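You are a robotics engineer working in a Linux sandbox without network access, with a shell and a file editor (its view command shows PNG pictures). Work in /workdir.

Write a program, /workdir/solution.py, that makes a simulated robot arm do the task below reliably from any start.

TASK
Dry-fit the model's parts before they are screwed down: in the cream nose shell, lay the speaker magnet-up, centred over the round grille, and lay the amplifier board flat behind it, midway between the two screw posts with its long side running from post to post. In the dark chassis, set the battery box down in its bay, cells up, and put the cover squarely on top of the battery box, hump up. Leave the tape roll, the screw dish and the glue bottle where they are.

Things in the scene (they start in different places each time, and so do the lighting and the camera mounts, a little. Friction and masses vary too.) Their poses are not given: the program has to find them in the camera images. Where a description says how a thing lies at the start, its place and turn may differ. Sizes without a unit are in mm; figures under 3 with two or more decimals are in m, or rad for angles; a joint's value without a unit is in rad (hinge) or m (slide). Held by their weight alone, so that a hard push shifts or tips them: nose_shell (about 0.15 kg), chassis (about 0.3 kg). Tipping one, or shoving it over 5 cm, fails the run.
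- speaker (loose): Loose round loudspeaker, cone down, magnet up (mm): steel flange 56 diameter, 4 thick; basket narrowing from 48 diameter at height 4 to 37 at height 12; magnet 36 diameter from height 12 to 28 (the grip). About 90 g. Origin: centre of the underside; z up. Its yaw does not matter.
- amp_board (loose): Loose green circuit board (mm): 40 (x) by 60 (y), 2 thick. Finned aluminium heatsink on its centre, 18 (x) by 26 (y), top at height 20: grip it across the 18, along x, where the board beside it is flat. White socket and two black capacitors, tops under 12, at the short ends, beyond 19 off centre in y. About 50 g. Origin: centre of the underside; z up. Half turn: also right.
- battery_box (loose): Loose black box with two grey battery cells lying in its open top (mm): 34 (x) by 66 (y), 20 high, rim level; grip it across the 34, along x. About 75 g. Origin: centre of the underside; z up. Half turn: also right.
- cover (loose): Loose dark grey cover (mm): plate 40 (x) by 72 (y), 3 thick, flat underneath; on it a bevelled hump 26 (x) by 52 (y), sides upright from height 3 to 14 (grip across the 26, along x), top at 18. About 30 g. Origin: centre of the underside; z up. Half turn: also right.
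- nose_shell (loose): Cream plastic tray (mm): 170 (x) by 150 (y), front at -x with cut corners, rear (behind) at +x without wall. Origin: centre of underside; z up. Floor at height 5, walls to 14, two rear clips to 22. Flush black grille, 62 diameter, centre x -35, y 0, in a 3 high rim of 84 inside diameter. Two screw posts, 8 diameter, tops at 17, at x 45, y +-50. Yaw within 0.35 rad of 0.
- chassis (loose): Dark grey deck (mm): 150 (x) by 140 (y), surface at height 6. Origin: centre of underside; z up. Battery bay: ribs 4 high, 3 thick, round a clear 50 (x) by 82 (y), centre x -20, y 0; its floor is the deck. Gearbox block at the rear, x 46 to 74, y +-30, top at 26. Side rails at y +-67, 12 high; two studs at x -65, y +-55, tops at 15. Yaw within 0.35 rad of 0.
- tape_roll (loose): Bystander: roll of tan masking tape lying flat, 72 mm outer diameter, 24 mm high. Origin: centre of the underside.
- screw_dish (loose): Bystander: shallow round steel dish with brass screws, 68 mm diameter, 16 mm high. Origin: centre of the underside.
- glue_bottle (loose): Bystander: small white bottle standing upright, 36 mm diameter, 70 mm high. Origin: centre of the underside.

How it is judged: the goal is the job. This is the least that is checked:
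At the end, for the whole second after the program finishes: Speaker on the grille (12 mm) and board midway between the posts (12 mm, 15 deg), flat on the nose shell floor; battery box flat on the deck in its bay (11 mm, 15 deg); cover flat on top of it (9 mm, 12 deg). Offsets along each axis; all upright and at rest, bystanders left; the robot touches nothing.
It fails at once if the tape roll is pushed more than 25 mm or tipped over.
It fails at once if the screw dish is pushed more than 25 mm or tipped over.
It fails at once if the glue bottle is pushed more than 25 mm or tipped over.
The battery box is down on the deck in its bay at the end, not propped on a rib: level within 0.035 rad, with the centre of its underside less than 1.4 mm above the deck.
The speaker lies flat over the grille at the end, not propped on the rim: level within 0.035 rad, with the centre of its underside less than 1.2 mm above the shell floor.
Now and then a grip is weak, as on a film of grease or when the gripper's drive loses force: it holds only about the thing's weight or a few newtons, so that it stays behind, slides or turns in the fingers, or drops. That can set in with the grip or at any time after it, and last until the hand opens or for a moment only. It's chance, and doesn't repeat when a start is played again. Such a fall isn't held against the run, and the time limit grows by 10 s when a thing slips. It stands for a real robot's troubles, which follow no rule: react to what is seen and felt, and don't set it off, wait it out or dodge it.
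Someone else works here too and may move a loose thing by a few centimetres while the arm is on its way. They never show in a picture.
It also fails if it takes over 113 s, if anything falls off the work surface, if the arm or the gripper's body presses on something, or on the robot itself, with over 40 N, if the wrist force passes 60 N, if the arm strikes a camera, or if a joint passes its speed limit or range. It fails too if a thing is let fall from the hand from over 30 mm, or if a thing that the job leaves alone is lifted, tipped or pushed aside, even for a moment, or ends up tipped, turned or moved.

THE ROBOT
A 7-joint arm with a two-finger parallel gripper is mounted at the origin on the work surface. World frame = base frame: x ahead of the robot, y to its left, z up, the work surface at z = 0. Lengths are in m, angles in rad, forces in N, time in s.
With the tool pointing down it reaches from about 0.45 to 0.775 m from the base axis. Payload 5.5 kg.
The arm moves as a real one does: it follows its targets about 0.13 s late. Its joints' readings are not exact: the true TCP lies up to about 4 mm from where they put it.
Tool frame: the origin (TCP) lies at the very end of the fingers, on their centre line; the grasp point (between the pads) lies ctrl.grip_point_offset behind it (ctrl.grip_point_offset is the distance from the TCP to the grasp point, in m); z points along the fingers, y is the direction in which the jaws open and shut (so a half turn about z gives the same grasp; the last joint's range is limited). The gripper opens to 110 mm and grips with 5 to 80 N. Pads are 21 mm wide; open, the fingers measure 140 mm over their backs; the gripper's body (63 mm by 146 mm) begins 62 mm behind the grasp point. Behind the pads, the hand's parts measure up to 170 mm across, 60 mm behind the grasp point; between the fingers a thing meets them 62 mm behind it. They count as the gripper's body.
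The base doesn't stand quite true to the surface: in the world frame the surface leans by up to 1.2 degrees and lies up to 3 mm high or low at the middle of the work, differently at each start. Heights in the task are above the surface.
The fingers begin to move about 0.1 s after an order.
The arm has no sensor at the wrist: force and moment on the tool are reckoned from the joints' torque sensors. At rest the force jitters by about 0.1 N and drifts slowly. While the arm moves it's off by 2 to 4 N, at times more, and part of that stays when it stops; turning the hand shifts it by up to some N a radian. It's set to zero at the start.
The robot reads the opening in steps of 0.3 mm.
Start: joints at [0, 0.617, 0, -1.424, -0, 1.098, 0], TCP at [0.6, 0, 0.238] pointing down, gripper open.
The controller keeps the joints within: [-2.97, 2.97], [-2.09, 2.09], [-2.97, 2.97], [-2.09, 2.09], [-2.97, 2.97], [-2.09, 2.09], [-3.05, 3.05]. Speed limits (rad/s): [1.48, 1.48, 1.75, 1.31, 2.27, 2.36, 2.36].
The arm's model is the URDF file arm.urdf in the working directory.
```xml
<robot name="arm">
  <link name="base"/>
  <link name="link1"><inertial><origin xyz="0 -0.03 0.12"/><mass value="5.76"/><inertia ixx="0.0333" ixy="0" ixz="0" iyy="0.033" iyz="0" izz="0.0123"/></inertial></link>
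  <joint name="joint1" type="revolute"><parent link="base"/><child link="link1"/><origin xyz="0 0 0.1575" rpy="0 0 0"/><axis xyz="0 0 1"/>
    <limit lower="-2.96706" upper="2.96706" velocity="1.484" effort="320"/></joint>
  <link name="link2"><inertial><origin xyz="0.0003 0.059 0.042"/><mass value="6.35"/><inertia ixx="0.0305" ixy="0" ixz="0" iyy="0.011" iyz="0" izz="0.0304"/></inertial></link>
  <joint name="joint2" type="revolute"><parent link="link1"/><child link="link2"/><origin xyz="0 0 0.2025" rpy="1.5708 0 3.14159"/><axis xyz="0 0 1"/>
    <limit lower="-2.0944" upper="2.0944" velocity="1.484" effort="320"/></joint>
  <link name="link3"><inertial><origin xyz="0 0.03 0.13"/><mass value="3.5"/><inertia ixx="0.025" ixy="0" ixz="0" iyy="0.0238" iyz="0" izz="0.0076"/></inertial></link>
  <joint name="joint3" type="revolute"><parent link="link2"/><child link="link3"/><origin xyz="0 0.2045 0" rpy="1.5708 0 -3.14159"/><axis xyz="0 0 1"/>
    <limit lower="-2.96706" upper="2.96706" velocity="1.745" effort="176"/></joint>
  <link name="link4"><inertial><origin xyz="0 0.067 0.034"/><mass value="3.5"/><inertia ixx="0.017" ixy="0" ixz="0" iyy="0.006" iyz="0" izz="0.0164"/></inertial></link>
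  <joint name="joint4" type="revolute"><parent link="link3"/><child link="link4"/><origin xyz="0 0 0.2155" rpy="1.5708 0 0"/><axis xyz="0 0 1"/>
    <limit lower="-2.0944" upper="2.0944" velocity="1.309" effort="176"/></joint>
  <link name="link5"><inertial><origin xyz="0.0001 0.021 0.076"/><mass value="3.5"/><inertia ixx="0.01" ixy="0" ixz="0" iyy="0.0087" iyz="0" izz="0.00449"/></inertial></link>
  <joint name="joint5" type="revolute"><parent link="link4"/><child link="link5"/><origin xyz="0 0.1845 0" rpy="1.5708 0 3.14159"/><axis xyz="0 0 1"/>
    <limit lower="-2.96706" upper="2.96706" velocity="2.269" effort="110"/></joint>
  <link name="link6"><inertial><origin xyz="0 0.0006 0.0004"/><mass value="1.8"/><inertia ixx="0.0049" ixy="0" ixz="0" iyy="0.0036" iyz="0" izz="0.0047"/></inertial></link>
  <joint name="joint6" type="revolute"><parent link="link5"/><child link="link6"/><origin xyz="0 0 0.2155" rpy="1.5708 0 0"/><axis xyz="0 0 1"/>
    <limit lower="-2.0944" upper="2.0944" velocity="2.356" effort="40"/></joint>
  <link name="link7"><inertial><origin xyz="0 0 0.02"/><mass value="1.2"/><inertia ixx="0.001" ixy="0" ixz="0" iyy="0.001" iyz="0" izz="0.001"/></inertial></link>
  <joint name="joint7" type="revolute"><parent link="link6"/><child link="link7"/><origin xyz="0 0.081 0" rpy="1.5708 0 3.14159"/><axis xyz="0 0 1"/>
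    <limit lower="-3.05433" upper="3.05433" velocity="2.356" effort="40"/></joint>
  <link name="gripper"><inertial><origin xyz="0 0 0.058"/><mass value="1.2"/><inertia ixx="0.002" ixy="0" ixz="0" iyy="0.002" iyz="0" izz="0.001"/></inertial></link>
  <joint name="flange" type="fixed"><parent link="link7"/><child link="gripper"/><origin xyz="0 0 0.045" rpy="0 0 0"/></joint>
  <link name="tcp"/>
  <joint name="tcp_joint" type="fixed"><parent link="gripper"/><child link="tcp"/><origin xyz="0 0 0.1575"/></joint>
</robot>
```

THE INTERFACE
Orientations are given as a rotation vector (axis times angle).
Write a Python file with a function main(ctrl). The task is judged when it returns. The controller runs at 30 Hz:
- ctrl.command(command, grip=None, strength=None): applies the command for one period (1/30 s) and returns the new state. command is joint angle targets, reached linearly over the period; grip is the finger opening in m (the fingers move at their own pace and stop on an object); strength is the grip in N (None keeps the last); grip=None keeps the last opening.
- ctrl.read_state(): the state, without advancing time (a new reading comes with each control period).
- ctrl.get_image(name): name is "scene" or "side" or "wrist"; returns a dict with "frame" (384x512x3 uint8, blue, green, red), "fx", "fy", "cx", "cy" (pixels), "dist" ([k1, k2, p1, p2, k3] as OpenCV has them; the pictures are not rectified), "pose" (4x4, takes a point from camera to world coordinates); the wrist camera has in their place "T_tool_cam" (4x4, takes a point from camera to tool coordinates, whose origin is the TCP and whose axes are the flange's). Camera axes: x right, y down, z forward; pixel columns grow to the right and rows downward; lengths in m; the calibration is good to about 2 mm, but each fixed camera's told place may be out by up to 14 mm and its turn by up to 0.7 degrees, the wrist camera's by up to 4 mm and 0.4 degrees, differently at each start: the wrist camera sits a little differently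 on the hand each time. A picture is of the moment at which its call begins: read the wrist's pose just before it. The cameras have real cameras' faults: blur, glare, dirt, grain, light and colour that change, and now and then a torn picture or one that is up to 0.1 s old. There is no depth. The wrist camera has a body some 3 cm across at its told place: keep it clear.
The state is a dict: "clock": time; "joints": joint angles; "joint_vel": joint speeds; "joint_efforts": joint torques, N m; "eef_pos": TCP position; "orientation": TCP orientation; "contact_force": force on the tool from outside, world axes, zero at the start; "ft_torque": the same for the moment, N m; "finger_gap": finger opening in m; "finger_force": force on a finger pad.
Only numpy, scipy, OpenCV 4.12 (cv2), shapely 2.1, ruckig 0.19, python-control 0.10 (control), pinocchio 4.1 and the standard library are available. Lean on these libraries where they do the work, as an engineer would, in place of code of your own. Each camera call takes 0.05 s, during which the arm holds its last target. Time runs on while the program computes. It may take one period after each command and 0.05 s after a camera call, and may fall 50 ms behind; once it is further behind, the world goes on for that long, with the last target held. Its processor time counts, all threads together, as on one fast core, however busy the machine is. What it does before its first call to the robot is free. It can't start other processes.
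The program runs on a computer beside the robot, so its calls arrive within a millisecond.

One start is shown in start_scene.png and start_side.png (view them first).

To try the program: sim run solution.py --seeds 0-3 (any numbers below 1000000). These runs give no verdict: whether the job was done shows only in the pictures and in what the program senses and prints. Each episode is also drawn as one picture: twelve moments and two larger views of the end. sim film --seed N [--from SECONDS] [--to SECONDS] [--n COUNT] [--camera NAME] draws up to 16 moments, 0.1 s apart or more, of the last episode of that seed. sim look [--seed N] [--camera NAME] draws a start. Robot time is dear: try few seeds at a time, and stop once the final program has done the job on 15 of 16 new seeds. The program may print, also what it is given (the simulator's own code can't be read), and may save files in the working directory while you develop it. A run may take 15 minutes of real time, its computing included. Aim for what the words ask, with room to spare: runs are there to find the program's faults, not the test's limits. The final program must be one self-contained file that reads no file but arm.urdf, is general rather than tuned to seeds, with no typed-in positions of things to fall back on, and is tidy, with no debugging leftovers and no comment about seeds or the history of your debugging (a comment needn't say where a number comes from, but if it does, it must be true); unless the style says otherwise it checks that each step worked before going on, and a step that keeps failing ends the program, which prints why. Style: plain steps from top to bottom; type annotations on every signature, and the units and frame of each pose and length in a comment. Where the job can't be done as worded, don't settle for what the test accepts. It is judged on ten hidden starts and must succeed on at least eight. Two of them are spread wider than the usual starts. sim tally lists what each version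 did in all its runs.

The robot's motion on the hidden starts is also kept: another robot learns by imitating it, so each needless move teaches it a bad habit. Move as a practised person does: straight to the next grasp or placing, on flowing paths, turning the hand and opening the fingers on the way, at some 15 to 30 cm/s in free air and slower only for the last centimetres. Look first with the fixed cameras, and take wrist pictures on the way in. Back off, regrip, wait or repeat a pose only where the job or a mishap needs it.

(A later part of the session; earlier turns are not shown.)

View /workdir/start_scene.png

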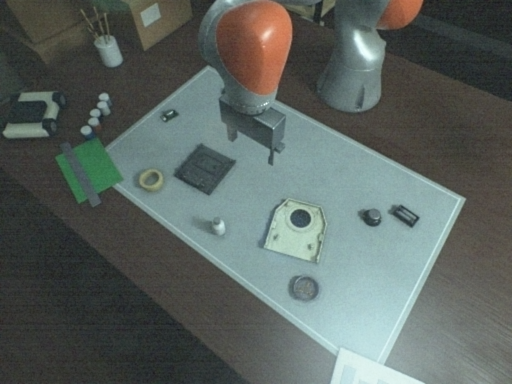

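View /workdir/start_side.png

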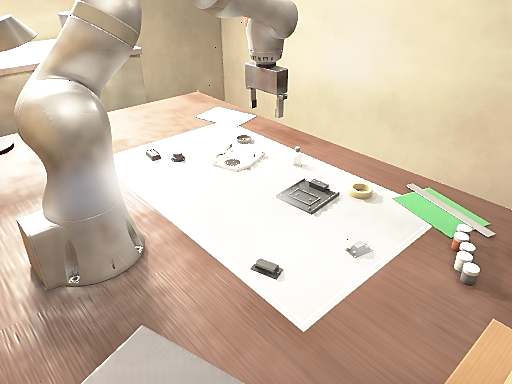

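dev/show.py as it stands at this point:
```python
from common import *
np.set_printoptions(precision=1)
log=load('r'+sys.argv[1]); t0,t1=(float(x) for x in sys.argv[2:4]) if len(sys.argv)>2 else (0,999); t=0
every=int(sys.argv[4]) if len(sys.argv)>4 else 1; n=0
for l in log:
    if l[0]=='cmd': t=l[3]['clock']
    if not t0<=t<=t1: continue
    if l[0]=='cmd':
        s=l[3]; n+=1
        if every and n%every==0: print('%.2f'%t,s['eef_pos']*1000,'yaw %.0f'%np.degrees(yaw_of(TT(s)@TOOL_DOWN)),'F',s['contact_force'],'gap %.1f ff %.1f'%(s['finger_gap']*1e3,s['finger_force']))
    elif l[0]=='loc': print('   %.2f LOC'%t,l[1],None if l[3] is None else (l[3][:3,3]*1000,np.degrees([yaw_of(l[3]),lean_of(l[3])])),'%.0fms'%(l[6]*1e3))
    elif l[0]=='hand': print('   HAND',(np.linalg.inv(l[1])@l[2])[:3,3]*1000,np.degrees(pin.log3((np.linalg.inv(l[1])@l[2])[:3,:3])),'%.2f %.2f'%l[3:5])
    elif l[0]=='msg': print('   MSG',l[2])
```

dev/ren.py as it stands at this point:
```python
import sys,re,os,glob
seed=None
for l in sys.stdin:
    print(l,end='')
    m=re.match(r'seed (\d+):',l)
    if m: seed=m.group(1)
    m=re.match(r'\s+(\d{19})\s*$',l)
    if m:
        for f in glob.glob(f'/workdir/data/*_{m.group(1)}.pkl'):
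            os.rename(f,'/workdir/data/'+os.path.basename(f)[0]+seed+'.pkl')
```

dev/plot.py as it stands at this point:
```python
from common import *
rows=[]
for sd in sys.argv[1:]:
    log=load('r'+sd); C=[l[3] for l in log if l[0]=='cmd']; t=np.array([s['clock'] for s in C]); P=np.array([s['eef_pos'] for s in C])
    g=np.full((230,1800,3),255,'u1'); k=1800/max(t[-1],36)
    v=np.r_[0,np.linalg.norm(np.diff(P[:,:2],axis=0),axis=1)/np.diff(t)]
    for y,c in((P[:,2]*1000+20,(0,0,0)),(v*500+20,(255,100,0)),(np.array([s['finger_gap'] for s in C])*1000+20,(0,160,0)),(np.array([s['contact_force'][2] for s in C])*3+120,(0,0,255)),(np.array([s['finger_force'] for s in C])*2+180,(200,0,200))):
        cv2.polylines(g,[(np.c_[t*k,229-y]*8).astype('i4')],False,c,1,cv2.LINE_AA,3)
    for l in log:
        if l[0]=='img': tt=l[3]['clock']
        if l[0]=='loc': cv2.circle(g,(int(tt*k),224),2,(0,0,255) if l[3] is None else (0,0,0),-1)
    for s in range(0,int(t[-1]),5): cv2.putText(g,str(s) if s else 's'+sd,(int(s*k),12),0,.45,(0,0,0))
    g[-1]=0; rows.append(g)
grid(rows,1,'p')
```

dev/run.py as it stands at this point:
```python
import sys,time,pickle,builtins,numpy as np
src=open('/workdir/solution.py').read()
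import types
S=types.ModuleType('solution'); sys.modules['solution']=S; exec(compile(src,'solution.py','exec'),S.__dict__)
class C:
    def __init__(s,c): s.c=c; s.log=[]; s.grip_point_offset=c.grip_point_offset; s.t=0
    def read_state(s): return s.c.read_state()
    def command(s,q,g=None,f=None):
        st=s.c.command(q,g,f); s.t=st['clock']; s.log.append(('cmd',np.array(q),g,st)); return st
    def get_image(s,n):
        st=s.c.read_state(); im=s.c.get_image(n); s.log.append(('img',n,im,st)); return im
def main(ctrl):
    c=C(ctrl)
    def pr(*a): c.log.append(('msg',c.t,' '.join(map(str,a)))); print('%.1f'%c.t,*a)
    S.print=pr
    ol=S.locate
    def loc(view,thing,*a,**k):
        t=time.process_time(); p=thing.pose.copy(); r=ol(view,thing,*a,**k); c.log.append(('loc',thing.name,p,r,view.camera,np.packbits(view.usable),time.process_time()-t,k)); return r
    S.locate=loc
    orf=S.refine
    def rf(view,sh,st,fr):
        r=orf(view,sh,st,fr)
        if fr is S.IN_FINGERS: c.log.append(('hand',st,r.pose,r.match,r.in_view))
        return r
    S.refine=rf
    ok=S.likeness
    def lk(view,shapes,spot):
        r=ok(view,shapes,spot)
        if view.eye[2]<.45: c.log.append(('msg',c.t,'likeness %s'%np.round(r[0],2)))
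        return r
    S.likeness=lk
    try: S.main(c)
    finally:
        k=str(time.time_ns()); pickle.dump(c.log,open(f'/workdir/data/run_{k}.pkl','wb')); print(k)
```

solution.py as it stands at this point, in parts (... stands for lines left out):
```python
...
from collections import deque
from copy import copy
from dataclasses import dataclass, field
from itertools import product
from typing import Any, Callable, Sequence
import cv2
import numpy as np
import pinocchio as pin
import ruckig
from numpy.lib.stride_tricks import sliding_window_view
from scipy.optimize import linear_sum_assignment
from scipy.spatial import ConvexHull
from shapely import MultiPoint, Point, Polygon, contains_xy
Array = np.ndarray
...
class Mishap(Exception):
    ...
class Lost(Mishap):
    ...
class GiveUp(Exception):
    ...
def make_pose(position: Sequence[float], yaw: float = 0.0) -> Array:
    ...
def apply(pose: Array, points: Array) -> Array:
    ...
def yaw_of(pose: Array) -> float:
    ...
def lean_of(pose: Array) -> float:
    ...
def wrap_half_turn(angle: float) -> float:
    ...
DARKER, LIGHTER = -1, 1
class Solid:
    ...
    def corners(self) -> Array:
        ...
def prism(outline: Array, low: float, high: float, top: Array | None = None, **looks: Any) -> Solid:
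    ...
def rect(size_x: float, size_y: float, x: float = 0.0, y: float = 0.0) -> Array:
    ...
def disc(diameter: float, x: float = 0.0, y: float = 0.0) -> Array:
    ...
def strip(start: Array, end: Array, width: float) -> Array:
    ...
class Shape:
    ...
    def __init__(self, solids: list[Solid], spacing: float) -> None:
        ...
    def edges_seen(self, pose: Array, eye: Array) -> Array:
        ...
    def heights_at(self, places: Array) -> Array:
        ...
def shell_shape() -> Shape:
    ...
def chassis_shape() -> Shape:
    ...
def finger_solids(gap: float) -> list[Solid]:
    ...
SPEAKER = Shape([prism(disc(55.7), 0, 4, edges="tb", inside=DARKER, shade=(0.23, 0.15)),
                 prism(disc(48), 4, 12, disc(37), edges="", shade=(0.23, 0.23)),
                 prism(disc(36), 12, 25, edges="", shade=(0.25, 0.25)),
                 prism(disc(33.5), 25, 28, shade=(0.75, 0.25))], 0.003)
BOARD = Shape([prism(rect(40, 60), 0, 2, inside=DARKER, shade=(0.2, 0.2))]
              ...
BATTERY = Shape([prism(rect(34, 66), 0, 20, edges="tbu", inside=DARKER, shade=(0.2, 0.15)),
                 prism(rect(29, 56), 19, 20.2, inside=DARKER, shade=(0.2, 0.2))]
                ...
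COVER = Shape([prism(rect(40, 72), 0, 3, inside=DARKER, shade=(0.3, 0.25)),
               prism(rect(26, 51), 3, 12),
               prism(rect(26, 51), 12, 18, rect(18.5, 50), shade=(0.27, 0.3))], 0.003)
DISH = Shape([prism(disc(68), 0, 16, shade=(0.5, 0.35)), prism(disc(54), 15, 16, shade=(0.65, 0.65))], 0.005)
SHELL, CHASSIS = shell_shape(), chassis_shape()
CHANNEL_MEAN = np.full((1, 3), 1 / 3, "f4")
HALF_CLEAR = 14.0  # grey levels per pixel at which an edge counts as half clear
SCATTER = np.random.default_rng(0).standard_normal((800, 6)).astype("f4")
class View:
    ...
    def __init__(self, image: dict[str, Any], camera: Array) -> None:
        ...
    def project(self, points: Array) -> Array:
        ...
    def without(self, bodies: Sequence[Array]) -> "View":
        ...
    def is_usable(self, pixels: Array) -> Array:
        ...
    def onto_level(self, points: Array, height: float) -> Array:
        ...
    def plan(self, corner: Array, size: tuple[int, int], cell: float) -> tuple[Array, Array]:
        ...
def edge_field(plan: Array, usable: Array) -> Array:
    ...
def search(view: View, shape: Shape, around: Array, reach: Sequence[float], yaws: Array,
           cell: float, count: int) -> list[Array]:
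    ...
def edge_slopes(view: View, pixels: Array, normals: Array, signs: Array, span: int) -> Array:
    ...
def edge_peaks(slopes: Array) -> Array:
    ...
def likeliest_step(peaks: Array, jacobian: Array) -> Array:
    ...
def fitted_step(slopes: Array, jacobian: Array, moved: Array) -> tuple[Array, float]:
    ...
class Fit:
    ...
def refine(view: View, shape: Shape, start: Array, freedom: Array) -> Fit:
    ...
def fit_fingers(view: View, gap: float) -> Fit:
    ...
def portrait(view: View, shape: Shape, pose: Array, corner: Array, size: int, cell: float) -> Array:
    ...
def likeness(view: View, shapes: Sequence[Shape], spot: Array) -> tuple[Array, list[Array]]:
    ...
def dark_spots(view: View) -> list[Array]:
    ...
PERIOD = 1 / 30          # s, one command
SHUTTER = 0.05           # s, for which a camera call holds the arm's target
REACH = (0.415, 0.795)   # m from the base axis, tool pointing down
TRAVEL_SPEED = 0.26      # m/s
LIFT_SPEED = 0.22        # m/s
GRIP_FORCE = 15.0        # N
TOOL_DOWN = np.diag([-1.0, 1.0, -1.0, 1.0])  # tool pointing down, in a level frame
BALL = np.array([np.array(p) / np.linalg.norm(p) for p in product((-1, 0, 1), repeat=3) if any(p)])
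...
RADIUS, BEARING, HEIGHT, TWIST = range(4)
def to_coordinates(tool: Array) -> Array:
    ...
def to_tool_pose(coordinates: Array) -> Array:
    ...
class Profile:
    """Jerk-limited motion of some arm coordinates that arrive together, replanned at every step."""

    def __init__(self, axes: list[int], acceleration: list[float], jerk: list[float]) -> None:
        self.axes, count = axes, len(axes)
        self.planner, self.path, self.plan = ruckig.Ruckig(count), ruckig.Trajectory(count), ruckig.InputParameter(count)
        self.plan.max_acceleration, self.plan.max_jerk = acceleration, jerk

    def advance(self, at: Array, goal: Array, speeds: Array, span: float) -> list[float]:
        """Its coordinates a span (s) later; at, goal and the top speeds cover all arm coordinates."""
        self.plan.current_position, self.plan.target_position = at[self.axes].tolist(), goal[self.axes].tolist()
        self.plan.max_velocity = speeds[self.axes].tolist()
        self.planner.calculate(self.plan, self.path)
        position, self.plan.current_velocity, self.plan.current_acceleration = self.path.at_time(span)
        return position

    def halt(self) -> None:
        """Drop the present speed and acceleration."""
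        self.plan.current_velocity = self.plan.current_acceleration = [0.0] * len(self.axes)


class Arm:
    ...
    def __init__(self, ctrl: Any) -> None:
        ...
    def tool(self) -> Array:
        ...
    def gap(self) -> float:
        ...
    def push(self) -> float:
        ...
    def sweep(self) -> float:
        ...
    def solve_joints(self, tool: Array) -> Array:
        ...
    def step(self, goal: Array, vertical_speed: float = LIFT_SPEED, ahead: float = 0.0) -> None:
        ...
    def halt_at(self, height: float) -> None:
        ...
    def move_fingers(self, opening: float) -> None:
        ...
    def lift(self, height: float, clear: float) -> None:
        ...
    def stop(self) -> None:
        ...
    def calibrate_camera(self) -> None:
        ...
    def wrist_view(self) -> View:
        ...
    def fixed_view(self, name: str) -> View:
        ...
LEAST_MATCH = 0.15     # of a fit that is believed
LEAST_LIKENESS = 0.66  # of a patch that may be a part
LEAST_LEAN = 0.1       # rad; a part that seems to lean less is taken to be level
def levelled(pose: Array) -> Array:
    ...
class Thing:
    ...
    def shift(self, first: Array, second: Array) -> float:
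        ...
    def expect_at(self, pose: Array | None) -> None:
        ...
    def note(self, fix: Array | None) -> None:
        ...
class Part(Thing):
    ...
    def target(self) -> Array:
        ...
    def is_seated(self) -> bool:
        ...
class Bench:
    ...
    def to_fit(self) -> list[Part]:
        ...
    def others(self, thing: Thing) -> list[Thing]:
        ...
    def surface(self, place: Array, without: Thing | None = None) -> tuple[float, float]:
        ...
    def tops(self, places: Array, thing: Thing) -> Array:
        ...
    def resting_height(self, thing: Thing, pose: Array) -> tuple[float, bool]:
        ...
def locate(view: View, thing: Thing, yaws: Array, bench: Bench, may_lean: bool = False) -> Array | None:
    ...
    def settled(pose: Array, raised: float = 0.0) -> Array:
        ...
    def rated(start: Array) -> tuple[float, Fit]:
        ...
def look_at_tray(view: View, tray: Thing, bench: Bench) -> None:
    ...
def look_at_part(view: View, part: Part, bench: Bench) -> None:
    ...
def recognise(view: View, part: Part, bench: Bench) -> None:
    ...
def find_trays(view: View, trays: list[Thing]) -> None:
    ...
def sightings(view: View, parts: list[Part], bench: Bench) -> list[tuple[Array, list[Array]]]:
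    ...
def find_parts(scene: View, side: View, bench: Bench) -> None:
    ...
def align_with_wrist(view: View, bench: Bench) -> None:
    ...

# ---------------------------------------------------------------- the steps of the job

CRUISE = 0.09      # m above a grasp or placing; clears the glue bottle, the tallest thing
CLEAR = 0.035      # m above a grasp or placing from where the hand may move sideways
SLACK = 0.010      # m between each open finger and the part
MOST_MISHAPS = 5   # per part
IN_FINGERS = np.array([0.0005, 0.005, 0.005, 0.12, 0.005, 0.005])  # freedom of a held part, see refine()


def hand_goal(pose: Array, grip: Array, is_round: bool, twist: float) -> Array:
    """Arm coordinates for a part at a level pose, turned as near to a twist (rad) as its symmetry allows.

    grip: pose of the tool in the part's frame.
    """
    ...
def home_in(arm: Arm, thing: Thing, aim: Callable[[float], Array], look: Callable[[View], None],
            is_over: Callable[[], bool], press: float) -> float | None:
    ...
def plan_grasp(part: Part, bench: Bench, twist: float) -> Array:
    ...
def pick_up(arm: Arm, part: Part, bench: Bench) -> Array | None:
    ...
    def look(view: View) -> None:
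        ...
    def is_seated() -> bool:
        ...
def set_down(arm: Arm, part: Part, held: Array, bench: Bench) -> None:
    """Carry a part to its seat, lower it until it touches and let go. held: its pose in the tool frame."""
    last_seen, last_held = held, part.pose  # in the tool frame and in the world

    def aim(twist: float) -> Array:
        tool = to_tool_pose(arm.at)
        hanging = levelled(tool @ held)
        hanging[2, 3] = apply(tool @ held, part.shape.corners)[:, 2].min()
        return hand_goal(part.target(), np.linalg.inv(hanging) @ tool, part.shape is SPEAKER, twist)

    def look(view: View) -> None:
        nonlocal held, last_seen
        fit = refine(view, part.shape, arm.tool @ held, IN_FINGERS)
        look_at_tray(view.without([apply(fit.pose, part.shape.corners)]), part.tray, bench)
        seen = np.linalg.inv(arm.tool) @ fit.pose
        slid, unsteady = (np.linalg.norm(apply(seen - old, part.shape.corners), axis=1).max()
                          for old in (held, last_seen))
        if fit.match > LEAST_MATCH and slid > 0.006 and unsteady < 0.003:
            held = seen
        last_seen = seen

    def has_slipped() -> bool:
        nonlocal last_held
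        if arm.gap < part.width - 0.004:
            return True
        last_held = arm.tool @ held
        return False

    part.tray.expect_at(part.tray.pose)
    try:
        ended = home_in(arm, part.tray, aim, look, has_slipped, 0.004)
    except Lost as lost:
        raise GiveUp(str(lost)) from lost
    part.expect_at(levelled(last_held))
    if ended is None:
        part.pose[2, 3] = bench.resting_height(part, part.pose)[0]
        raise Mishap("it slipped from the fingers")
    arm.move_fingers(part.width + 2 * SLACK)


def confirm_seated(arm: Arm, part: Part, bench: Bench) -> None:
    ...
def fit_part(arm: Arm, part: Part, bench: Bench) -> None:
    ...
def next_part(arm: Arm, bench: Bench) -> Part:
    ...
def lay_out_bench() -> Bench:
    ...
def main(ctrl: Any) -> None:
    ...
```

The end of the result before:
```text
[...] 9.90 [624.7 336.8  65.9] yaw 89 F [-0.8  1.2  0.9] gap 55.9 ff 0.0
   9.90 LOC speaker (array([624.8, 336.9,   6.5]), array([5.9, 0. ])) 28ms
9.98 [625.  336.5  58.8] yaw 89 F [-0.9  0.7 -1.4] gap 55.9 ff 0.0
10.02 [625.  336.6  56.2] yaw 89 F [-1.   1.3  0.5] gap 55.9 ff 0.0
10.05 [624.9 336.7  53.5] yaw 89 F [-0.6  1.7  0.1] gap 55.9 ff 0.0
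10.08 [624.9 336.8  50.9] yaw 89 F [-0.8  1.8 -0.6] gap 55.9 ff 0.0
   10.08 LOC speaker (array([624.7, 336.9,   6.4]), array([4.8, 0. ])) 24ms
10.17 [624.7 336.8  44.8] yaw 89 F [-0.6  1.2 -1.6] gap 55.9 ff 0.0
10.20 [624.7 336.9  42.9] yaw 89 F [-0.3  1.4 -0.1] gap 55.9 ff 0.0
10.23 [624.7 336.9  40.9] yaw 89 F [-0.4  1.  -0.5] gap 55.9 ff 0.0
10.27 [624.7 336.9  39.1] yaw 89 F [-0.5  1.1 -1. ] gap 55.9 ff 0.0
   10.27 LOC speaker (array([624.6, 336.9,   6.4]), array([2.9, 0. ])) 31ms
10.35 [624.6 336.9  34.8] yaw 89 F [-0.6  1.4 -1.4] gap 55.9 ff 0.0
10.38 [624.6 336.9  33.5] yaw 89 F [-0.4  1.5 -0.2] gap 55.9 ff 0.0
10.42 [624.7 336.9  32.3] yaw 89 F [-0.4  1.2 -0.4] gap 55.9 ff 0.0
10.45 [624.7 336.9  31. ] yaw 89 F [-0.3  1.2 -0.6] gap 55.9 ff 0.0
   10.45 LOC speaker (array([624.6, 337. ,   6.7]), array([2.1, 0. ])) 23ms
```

```bash
cd /workdir && export OMP_NUM_THREADS=1 OPENBLAS_NUM_THREADS=1; python3 dev/show.py 2 0 40 1 | grep -v -e LOC -e HAND | awk '{l[NR]=$0} END{for(i=1;i<=NR;i++){ s=l[i]; if (match(s,/F \[[^]]*\]/)){ f=substr(s,RSTART+3,RLENGTH-4); n=split(f,a," "); if(a[3]>5){for(j=i-5;j<=i+2;j++)print l[j]; print "--"; i+=6}}}}'
```

```text
7.50 [696.4 162.5  20.2] yaw 74 F [-1.5  2.4 -0.1] gap 18.0 ff 15.0
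7.53 [696.4 162.5  19.6] yaw 74 F [-1.2  1.9 -0.2] gap 18.0 ff 15.0
7.57 [696.4 162.5  18.9] yaw 74 F [-1.8  2.2 -0.1] gap 18.0 ff 15.0
7.60 [696.4 162.5  18.3] yaw 74 F [-1.4  2.   0. ] gap 18.0 ff 15.0
7.63 [696.4 162.5  17.8] yaw 74 F [-2.2  1.5  2.2] gap 18.0 ff 15.0
7.67 [696.4 162.5  17.4] yaw 74 F [-2.6  1.1  6.9] gap 18.0 ff 15.0
7.70 [696.4 162.4  17.4] yaw 74 F [-1.9  1.8  4.5] gap 18.0 ff 15.0
7.73 [696.5 162.5  17.8] yaw 74 F [-1.3  1.9 -0.5] gap 18.0 ff 15.0
--
13.60 [619.8 185.1  26. ] yaw 77 F [-1.   1.1 -0.7] gap 35.6 ff 15.0
13.63 [619.8 185.1  25.5] yaw 77 F [-0.5  1.3 -0.7] gap 35.6 ff 15.0
13.67 [619.8 185.1  25.1] yaw 77 F [-0.2  1.3 -0.9] gap 35.6 ff 15.0
13.70 [619.8 185.1  24.6] yaw 77 F [-0.3  1.2 -1. ] gap 35.6 ff 15.0
13.73 [619.8 185.1  24.2] yaw 77 F [-0.4  1.4 -1. ] gap 35.6 ff 15.0
13.77 [619.9 185.1  23.9] yaw 77 F [-4.3 -0.1 15.5] gap 35.6 ff 15.0
13.80 [620.  185.1  23.8] yaw 77 F [-5.1 -0.5 23.3] gap 35.6 ff 15.0
13.83 [620.  185.2  23.9] yaw 77 F [-2.3  0.4 10.4] gap 35.6 ff 15.0
--
20.57 [571.2 -47.1  17.8] yaw 72 F [-0.4  1.2 -2. ] gap 33.9 ff 15.0
20.60 [571.2 -47.1  17.2] yaw 72 F [-0.3  1.2 -1.9] gap 33.9 ff 15.0
20.63 [571.2 -47.1  16.6] yaw 72 F [-0.4  1.3 -1.6] gap 33.9 ff 15.0
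20.67 [571.2 -47.1  16.1] yaw 72 F [-0.2  1.2 -1.7] gap 33.9 ff 15.0
20.70 [571.2 -47.1  15.7] yaw 72 F [-0.2  1.4 -0.9] gap 33.9 ff 15.0
20.73 [571.2 -47.1  15.4] yaw 72 F [-6.2  1.4 29.3] gap 33.9 ff 15.0
20.77 [571.4 -47.1  15.3] yaw 72 F [-6.6  1.6 29.8] gap 33.9 ff 15.0
20.80 [571.4 -47.1  15.4] yaw 72 F [-2.8  1.2 12.8] gap 33.9 ff 15.0
--
28.28 [571.2 -47.2  38.6] yaw 72 F [-0.1  1.4  0.2] gap 25.8 ff 15.0
28.37 [570.9 -47.2  36.2] yaw 72 F [0.2 1.3 0.1] gap 25.8 ff 15.0
28.40 [570.9 -47.2  35.5] yaw 72 F [0.2 1.5 0.3] gap 25.8 ff 15.0
28.43 [570.9 -47.2  34.7] yaw 72 F [0.4 1.5 0. ] gap 25.8 ff 15.0
28.47 [570.9 -47.2  34. ] yaw 72 F [ 0.6  1.4 -0.1] gap 25.8 ff 15.0
28.50 [570.9 -47.2  33.3] yaw 72 F [-6.4  1.8 27.2] gap 25.8 ff 15.0
28.53 [571.  -47.2  33. ] yaw 72 F [-6.4  1.7 28.8] gap 25.8 ff 15.0
28.57 [571.  -47.2  33.1] yaw 72 F [-2.5  1.  16.6] gap 25.8 ff 15.0
--
```

```bash
cd /workdir && export OMP_NUM_THREADS=1 OPENBLAS_NUM_THREADS=1; python3 - <<'E'
exec(open('dev/ed.py').read())
between('''        self.plan.current_position, self.plan.target_position = at''','''    def halt(self)''','''        start, end = at[self.axes], goal[self.axes]
        start = np.where(np.abs(end - start) < 1e-7, end, start)  # the planner balks at rounding errors
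        self.plan.current_position, self.plan.target_position = start.tolist(), end.tolist()
        self.plan.max_velocity = speeds[self.axes].tolist()
        try:
            self.planner.calculate(self.plan, self.path)
            position, velocity, acceleration = self.path.at_time(span)
        except ruckig.RuckigError:  # coast for this step
            velocity, acceleration = self.plan.current_velocity, np.zeros(len(start))
            position = start + np.array(velocity) * span
        self.plan.current_velocity = np.round(velocity, 7).tolist()
        self.plan.current_acceleration = np.round(acceleration, 7).tolist()
        return position

''')
rep("span: float) -> list[float]:","span: float) -> Sequence[float]:")
rep('''IN_FINGERS = np.array([0.0005, 0.005, 0.005, 0.12, 0.005, 0.005])  # freedom of a held part, see refine()
''','')
between('''    last_seen, last_held = held, part.pose''','''    part.tray.expect_at(part.tray.pose)
    try:''','''    last_held = part.pose

    def aim(twist: float) -> Array:
        return hand_goal(part.target(), np.linalg.inv(held), part.shape is SPEAKER, twist)

    def look(view: View) -> None:
        look_at_tray(view.without([apply(arm.tool @ held, part.shape.corners)]), part.tray, bench)

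    def has_slipped() -> bool:
        nonlocal last_held
        if arm.gap < part.width - 0.01:
            return True
        last_held = arm.tool @ held
        return False

''')
save()
r=open('dev/run.py').read()
i=r.index("    orf=S.refine"); j=r.index("    ok=S.likeness")
open('dev/run.py','w').write(r[:i]+r[j:])
E
python3 - <<'E'
import sys; sys.path.insert(0,'/workdir')
import numpy as np, ruckig
from solution import *
# stress the profile with random retargeting
rng=np.random.default_rng(0); errs=0
class P(Profile): pass
p=Profile([0,1,3],[0.6,1.1,4.0],[6.,11.,30.]); v=Profile([2],[1.0],[8.0])
at=np.array([.6,0,.2,0.]); goal=at.copy(); worst=0; prev=np.zeros(4)
orig=ruckig.Ruckig
import solution
for i in range(200000):
    if rng.random()<.05: goal=goal+rng.standard_normal(4)*10**rng.uniform(-9,-1)*(rng.random(4)<.7)
    sp=np.array([.2,.26/at[0] if at[0]>.3 else .5,rng.choice([.012,.1,.22]),1.4]); goal[0]=np.clip(goal[0],.4,.8)
    span=1/30; old=at.copy()
    for q in(p,v):
        q.plan.current_position=at[q.axes].tolist()
        at[q.axes]=q.advance(at,goal,sp,span)
    vel=(at-old)/span; worst=np.maximum(worst,np.abs(vel-prev)/span); prev=vel
print(worst)
E
```

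```text
[0.6000012  1.10000134 0.99999963 3.91744346]
```

```bash
cd /workdir && export OMP_NUM_THREADS=1 OPENBLAS_NUM_THREADS=1; sim run dev/run.py --seeds 20-23 | python3 dev/ren.py; python3 dev/plot.py 20 21 22 23
```

```text
seed 20: ran (32.67 s, 0.18 s of it while the program computed)
  peaks (forces smoothed over 0.04 s; joint_speed as a share of its limit): {'wrist_N': 18.4, 'joint_speed': 0.5}; upsets: ['speaker was moved 26 mm at 0.9 s']
  printed:
    7.8 speaker: seated, seen -0.9 mm and -0.1 mm off centre
    14.7 amplifier board: seated, seen -0.1 mm and -0.2 mm off centre
    22.9 battery box: seated, seen -0.2 mm and +0.2 mm off centre
    30.5 cover: seated, seen -0.0 mm and -0.0 mm off centre
    30.9 All four parts are fitted.
    1799225348511662894
seed 21: ran (17.37 s, 0.19 s of it while the program computed)
  peaks (forces smoothed over 0.04 s; joint_speed as a share of its limit): {'wrist_N': 22.87, 'joint_speed': 0.38}
  printed:
    6.8 amplifier board: seated, seen -0.0 mm and +0.7 mm off centre
    13.4 speaker: seated, seen +0.6 mm and -0.2 mm off centre
    15.5 Stopped: no camera shows the battery box.
    1799225328197403975
seed 22: ran (30.3 s, 0.27 s of it while the program computed)
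  peaks (forces smoothed over 0.04 s; joint_speed as a share of its limit): {'wrist_N': 23.89, 'joint_speed': 0.55}
  printed:
    6.7 speaker: seated, seen -1.4 mm and -0.1 mm off centre
    14.1 battery box: seated, seen -0.1 mm and -0.6 mm off centre
    20.8 amplifier board: seated, seen +0.2 mm and -0.4 mm off centre
    28.1 cover: seated, seen -1.1 mm and -0.3 mm off centre
    28.5 All four parts are fitted.
    1799225343892515749
seed 23: ran (33.64 s, 0.16 s of it while the program computed)
  peaks (forces smoothed over 0.04 s; joint_speed as a share of its limit): {'wrist_N': 21.58, 'joint_speed': 0.37}; upsets: ['speaker was moved 27 mm at 1.8 s']
  printed:
    7.9 amplifier board: seated, seen +0.1 mm and +0.9 mm off centre
    16.8 battery box: seated, seen +0.3 mm and +0.7 mm off centre
    24.5 speaker: seated, seen +0.0 mm and +0.4 mm off centre
    31.5 cover: seated, seen +0.1 mm and -0.8 mm off centre
    31.8 All four parts are fitted.
    1799225348712544272
seed 20 drawn, picture: /workdir/pics/film_36_20.png
seed 21 drawn, picture: /workdir/pics/film_36_21.png
seed 22 drawn, picture: /workdir/pics/film_36_22.png
seed 23 drawn, picture: /workdir/pics/film_36_23.png
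4 run
```

View /workdir/pics/film_36_21.png

View /workdir/pics/p.png

```bash
cd /workdir && cat dev/common.py dev/t_f.py
```

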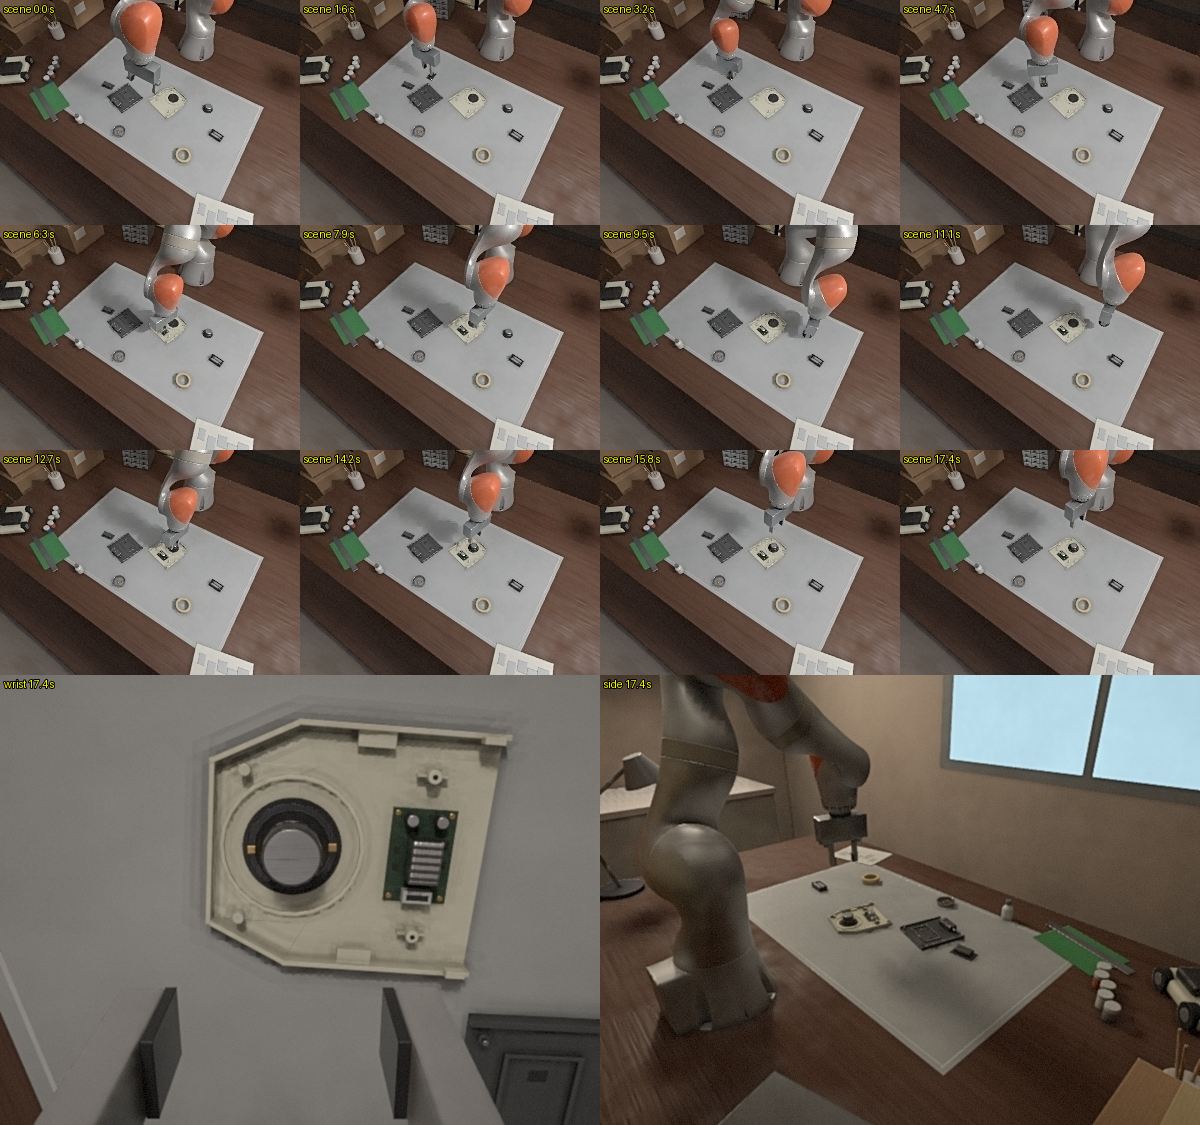

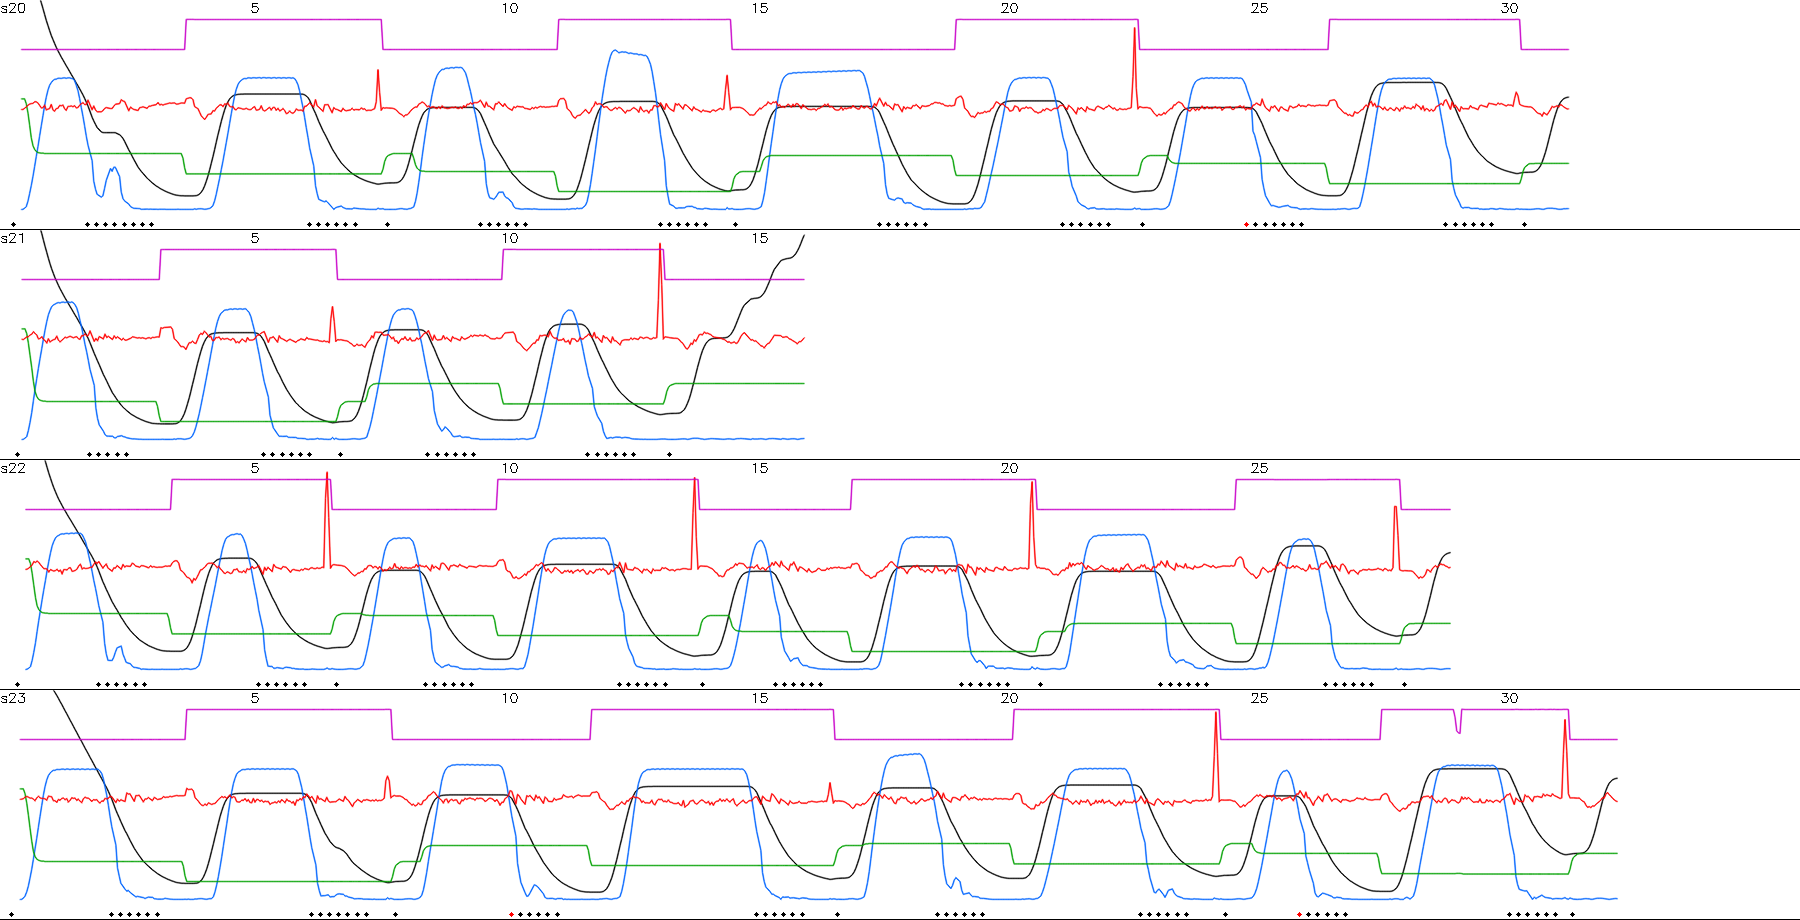

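```text
import sys,pickle,time; sys.path.insert(0,'/workdir/dev')
import os
if os.path.exists('/workdir/solution.py'):
    sys.path.insert(0,'/workdir'); from solution import *
else:
    from vision import *
np.set_printoptions(precision=2,suppress=True,linewidth=170)
def load(n): return pickle.load(open(f'/workdir/data/{n}.pkl','rb'))
def TT(s):
    t=np.eye(4);t[:3,:3]=pin.exp3(np.array(s['orientation']));t[:3,3]=s['eef_pos'];return t
def draw(img,v,shape,pose,col=(0,0,255),k=1):
    p=shape.points[shape.edges_seen(pose,v.eye)]; px=v.project(apply(pose,p))
    for u in px[v.is_usable(px)]: cv2.circle(img,tuple((((u+.5)*k-.5)*16).astype(int).tolist()),14,col,-1,cv2.LINE_AA,4)
def grid(ims,n,name='r'):
    ims=list(ims)
    while len(ims)%n: ims.append(ims[0]*0)
    cv2.imwrite(f'/workdir/pics/{name}.png',np.vstack([np.hstack(ims[i:i+n]) for i in range(0,len(ims),n)]))
from common import *
from labels import L
class Fake:
    def __init__(s,d): s.d=d
    def read_state(s): return s.d['state']
    def get_image(s,n): return s.d[n][0]
for i in range(20):
    b=lay_out_bench(); a=Arm(Fake(load(f's{i}'))); t=time.time(); a.calibrate_camera()
    sc,si=a.fixed_view('scene'),a.fixed_view('side'); find_trays(sc,b.trays); find_parts(sc,si,b); o=[None if p.pose is None else int(np.linalg.norm(p.pose[:2,3]*100-l)) for p,l in zip(b.parts,L[i])]; P=[t.pose for t in b.trays]; align_with_wrist(a.wrist_view(),b)
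    print(i,o,[(t.pose-p)[:3,3]*1000 for t,p in zip(b.trays,P)],len(b.soundings),round(time.time()-t,2))
```

```bash
cd /workdir/dev && export OMP_NUM_THREADS=1 OPENBLAS_NUM_THREADS=1; cat > t_s.py <<'E'
from common import *
import solution
log=load('r'+sys.argv[1]); ims=[l for l in log if l[0]=='img']
class Fake:
    def __init__(s): s.cur=ims[0]
    def read_state(s): return s.cur[3]
    def get_image(s,n): return s.cur[2]
f=Fake(); a=Arm(f); a.calibrate_camera(); b=lay_out_bench(); out=[]
first=True
for l in ims:
    if l[1]=='wrist': continue
    f.cur=l; a.state=l[3]; v=a.fixed_view(l[1])
    if first: find_trays(v,b.trays); first=False
    v=v.without([apply(t.pose,t.shape.corners) for t in b.trays])
    print(l[1],'%.1f'%l[3]['clock'])
    for s in dark_spots(v)[:9]:
        print('   ',s[:2],round(np.hypot(*s[:2]),3),likeness(v,[p.shape for p in b.parts]+[DISH],s)[0])
    g=l[2]['frame']//np.where(v.usable>0,1,2).astype('u1')[...,None]; out.append(cv2.resize(g,None,fx=1.6,fy=1.6))
grid(out[:4],2)
E
python3 t_s.py 21
```

View /workdir/pics/r.png

```text
Error:   File arm.urdf does not exist
         at line 58 in /project/urdfdom/urdf_parser/src/model.cpp
Traceback (most recent call last):
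  File "/workdir/dev/t_s.py", line 8, in <module>
    f=Fake(); a=Arm(f); a.calibrate_camera(); b=lay_out_bench(); out=[]
                ~~~^^^
  File "/workdir/solution.py", line 527, in __init__
    self.model = pin.buildModelFromUrdf("arm.urdf")
                 ~~~~~~~~~~~~~~~~~~~~~~^^^^^^^^^^^^
ValueError: The file arm.urdf does not contain a valid URDF model.
```

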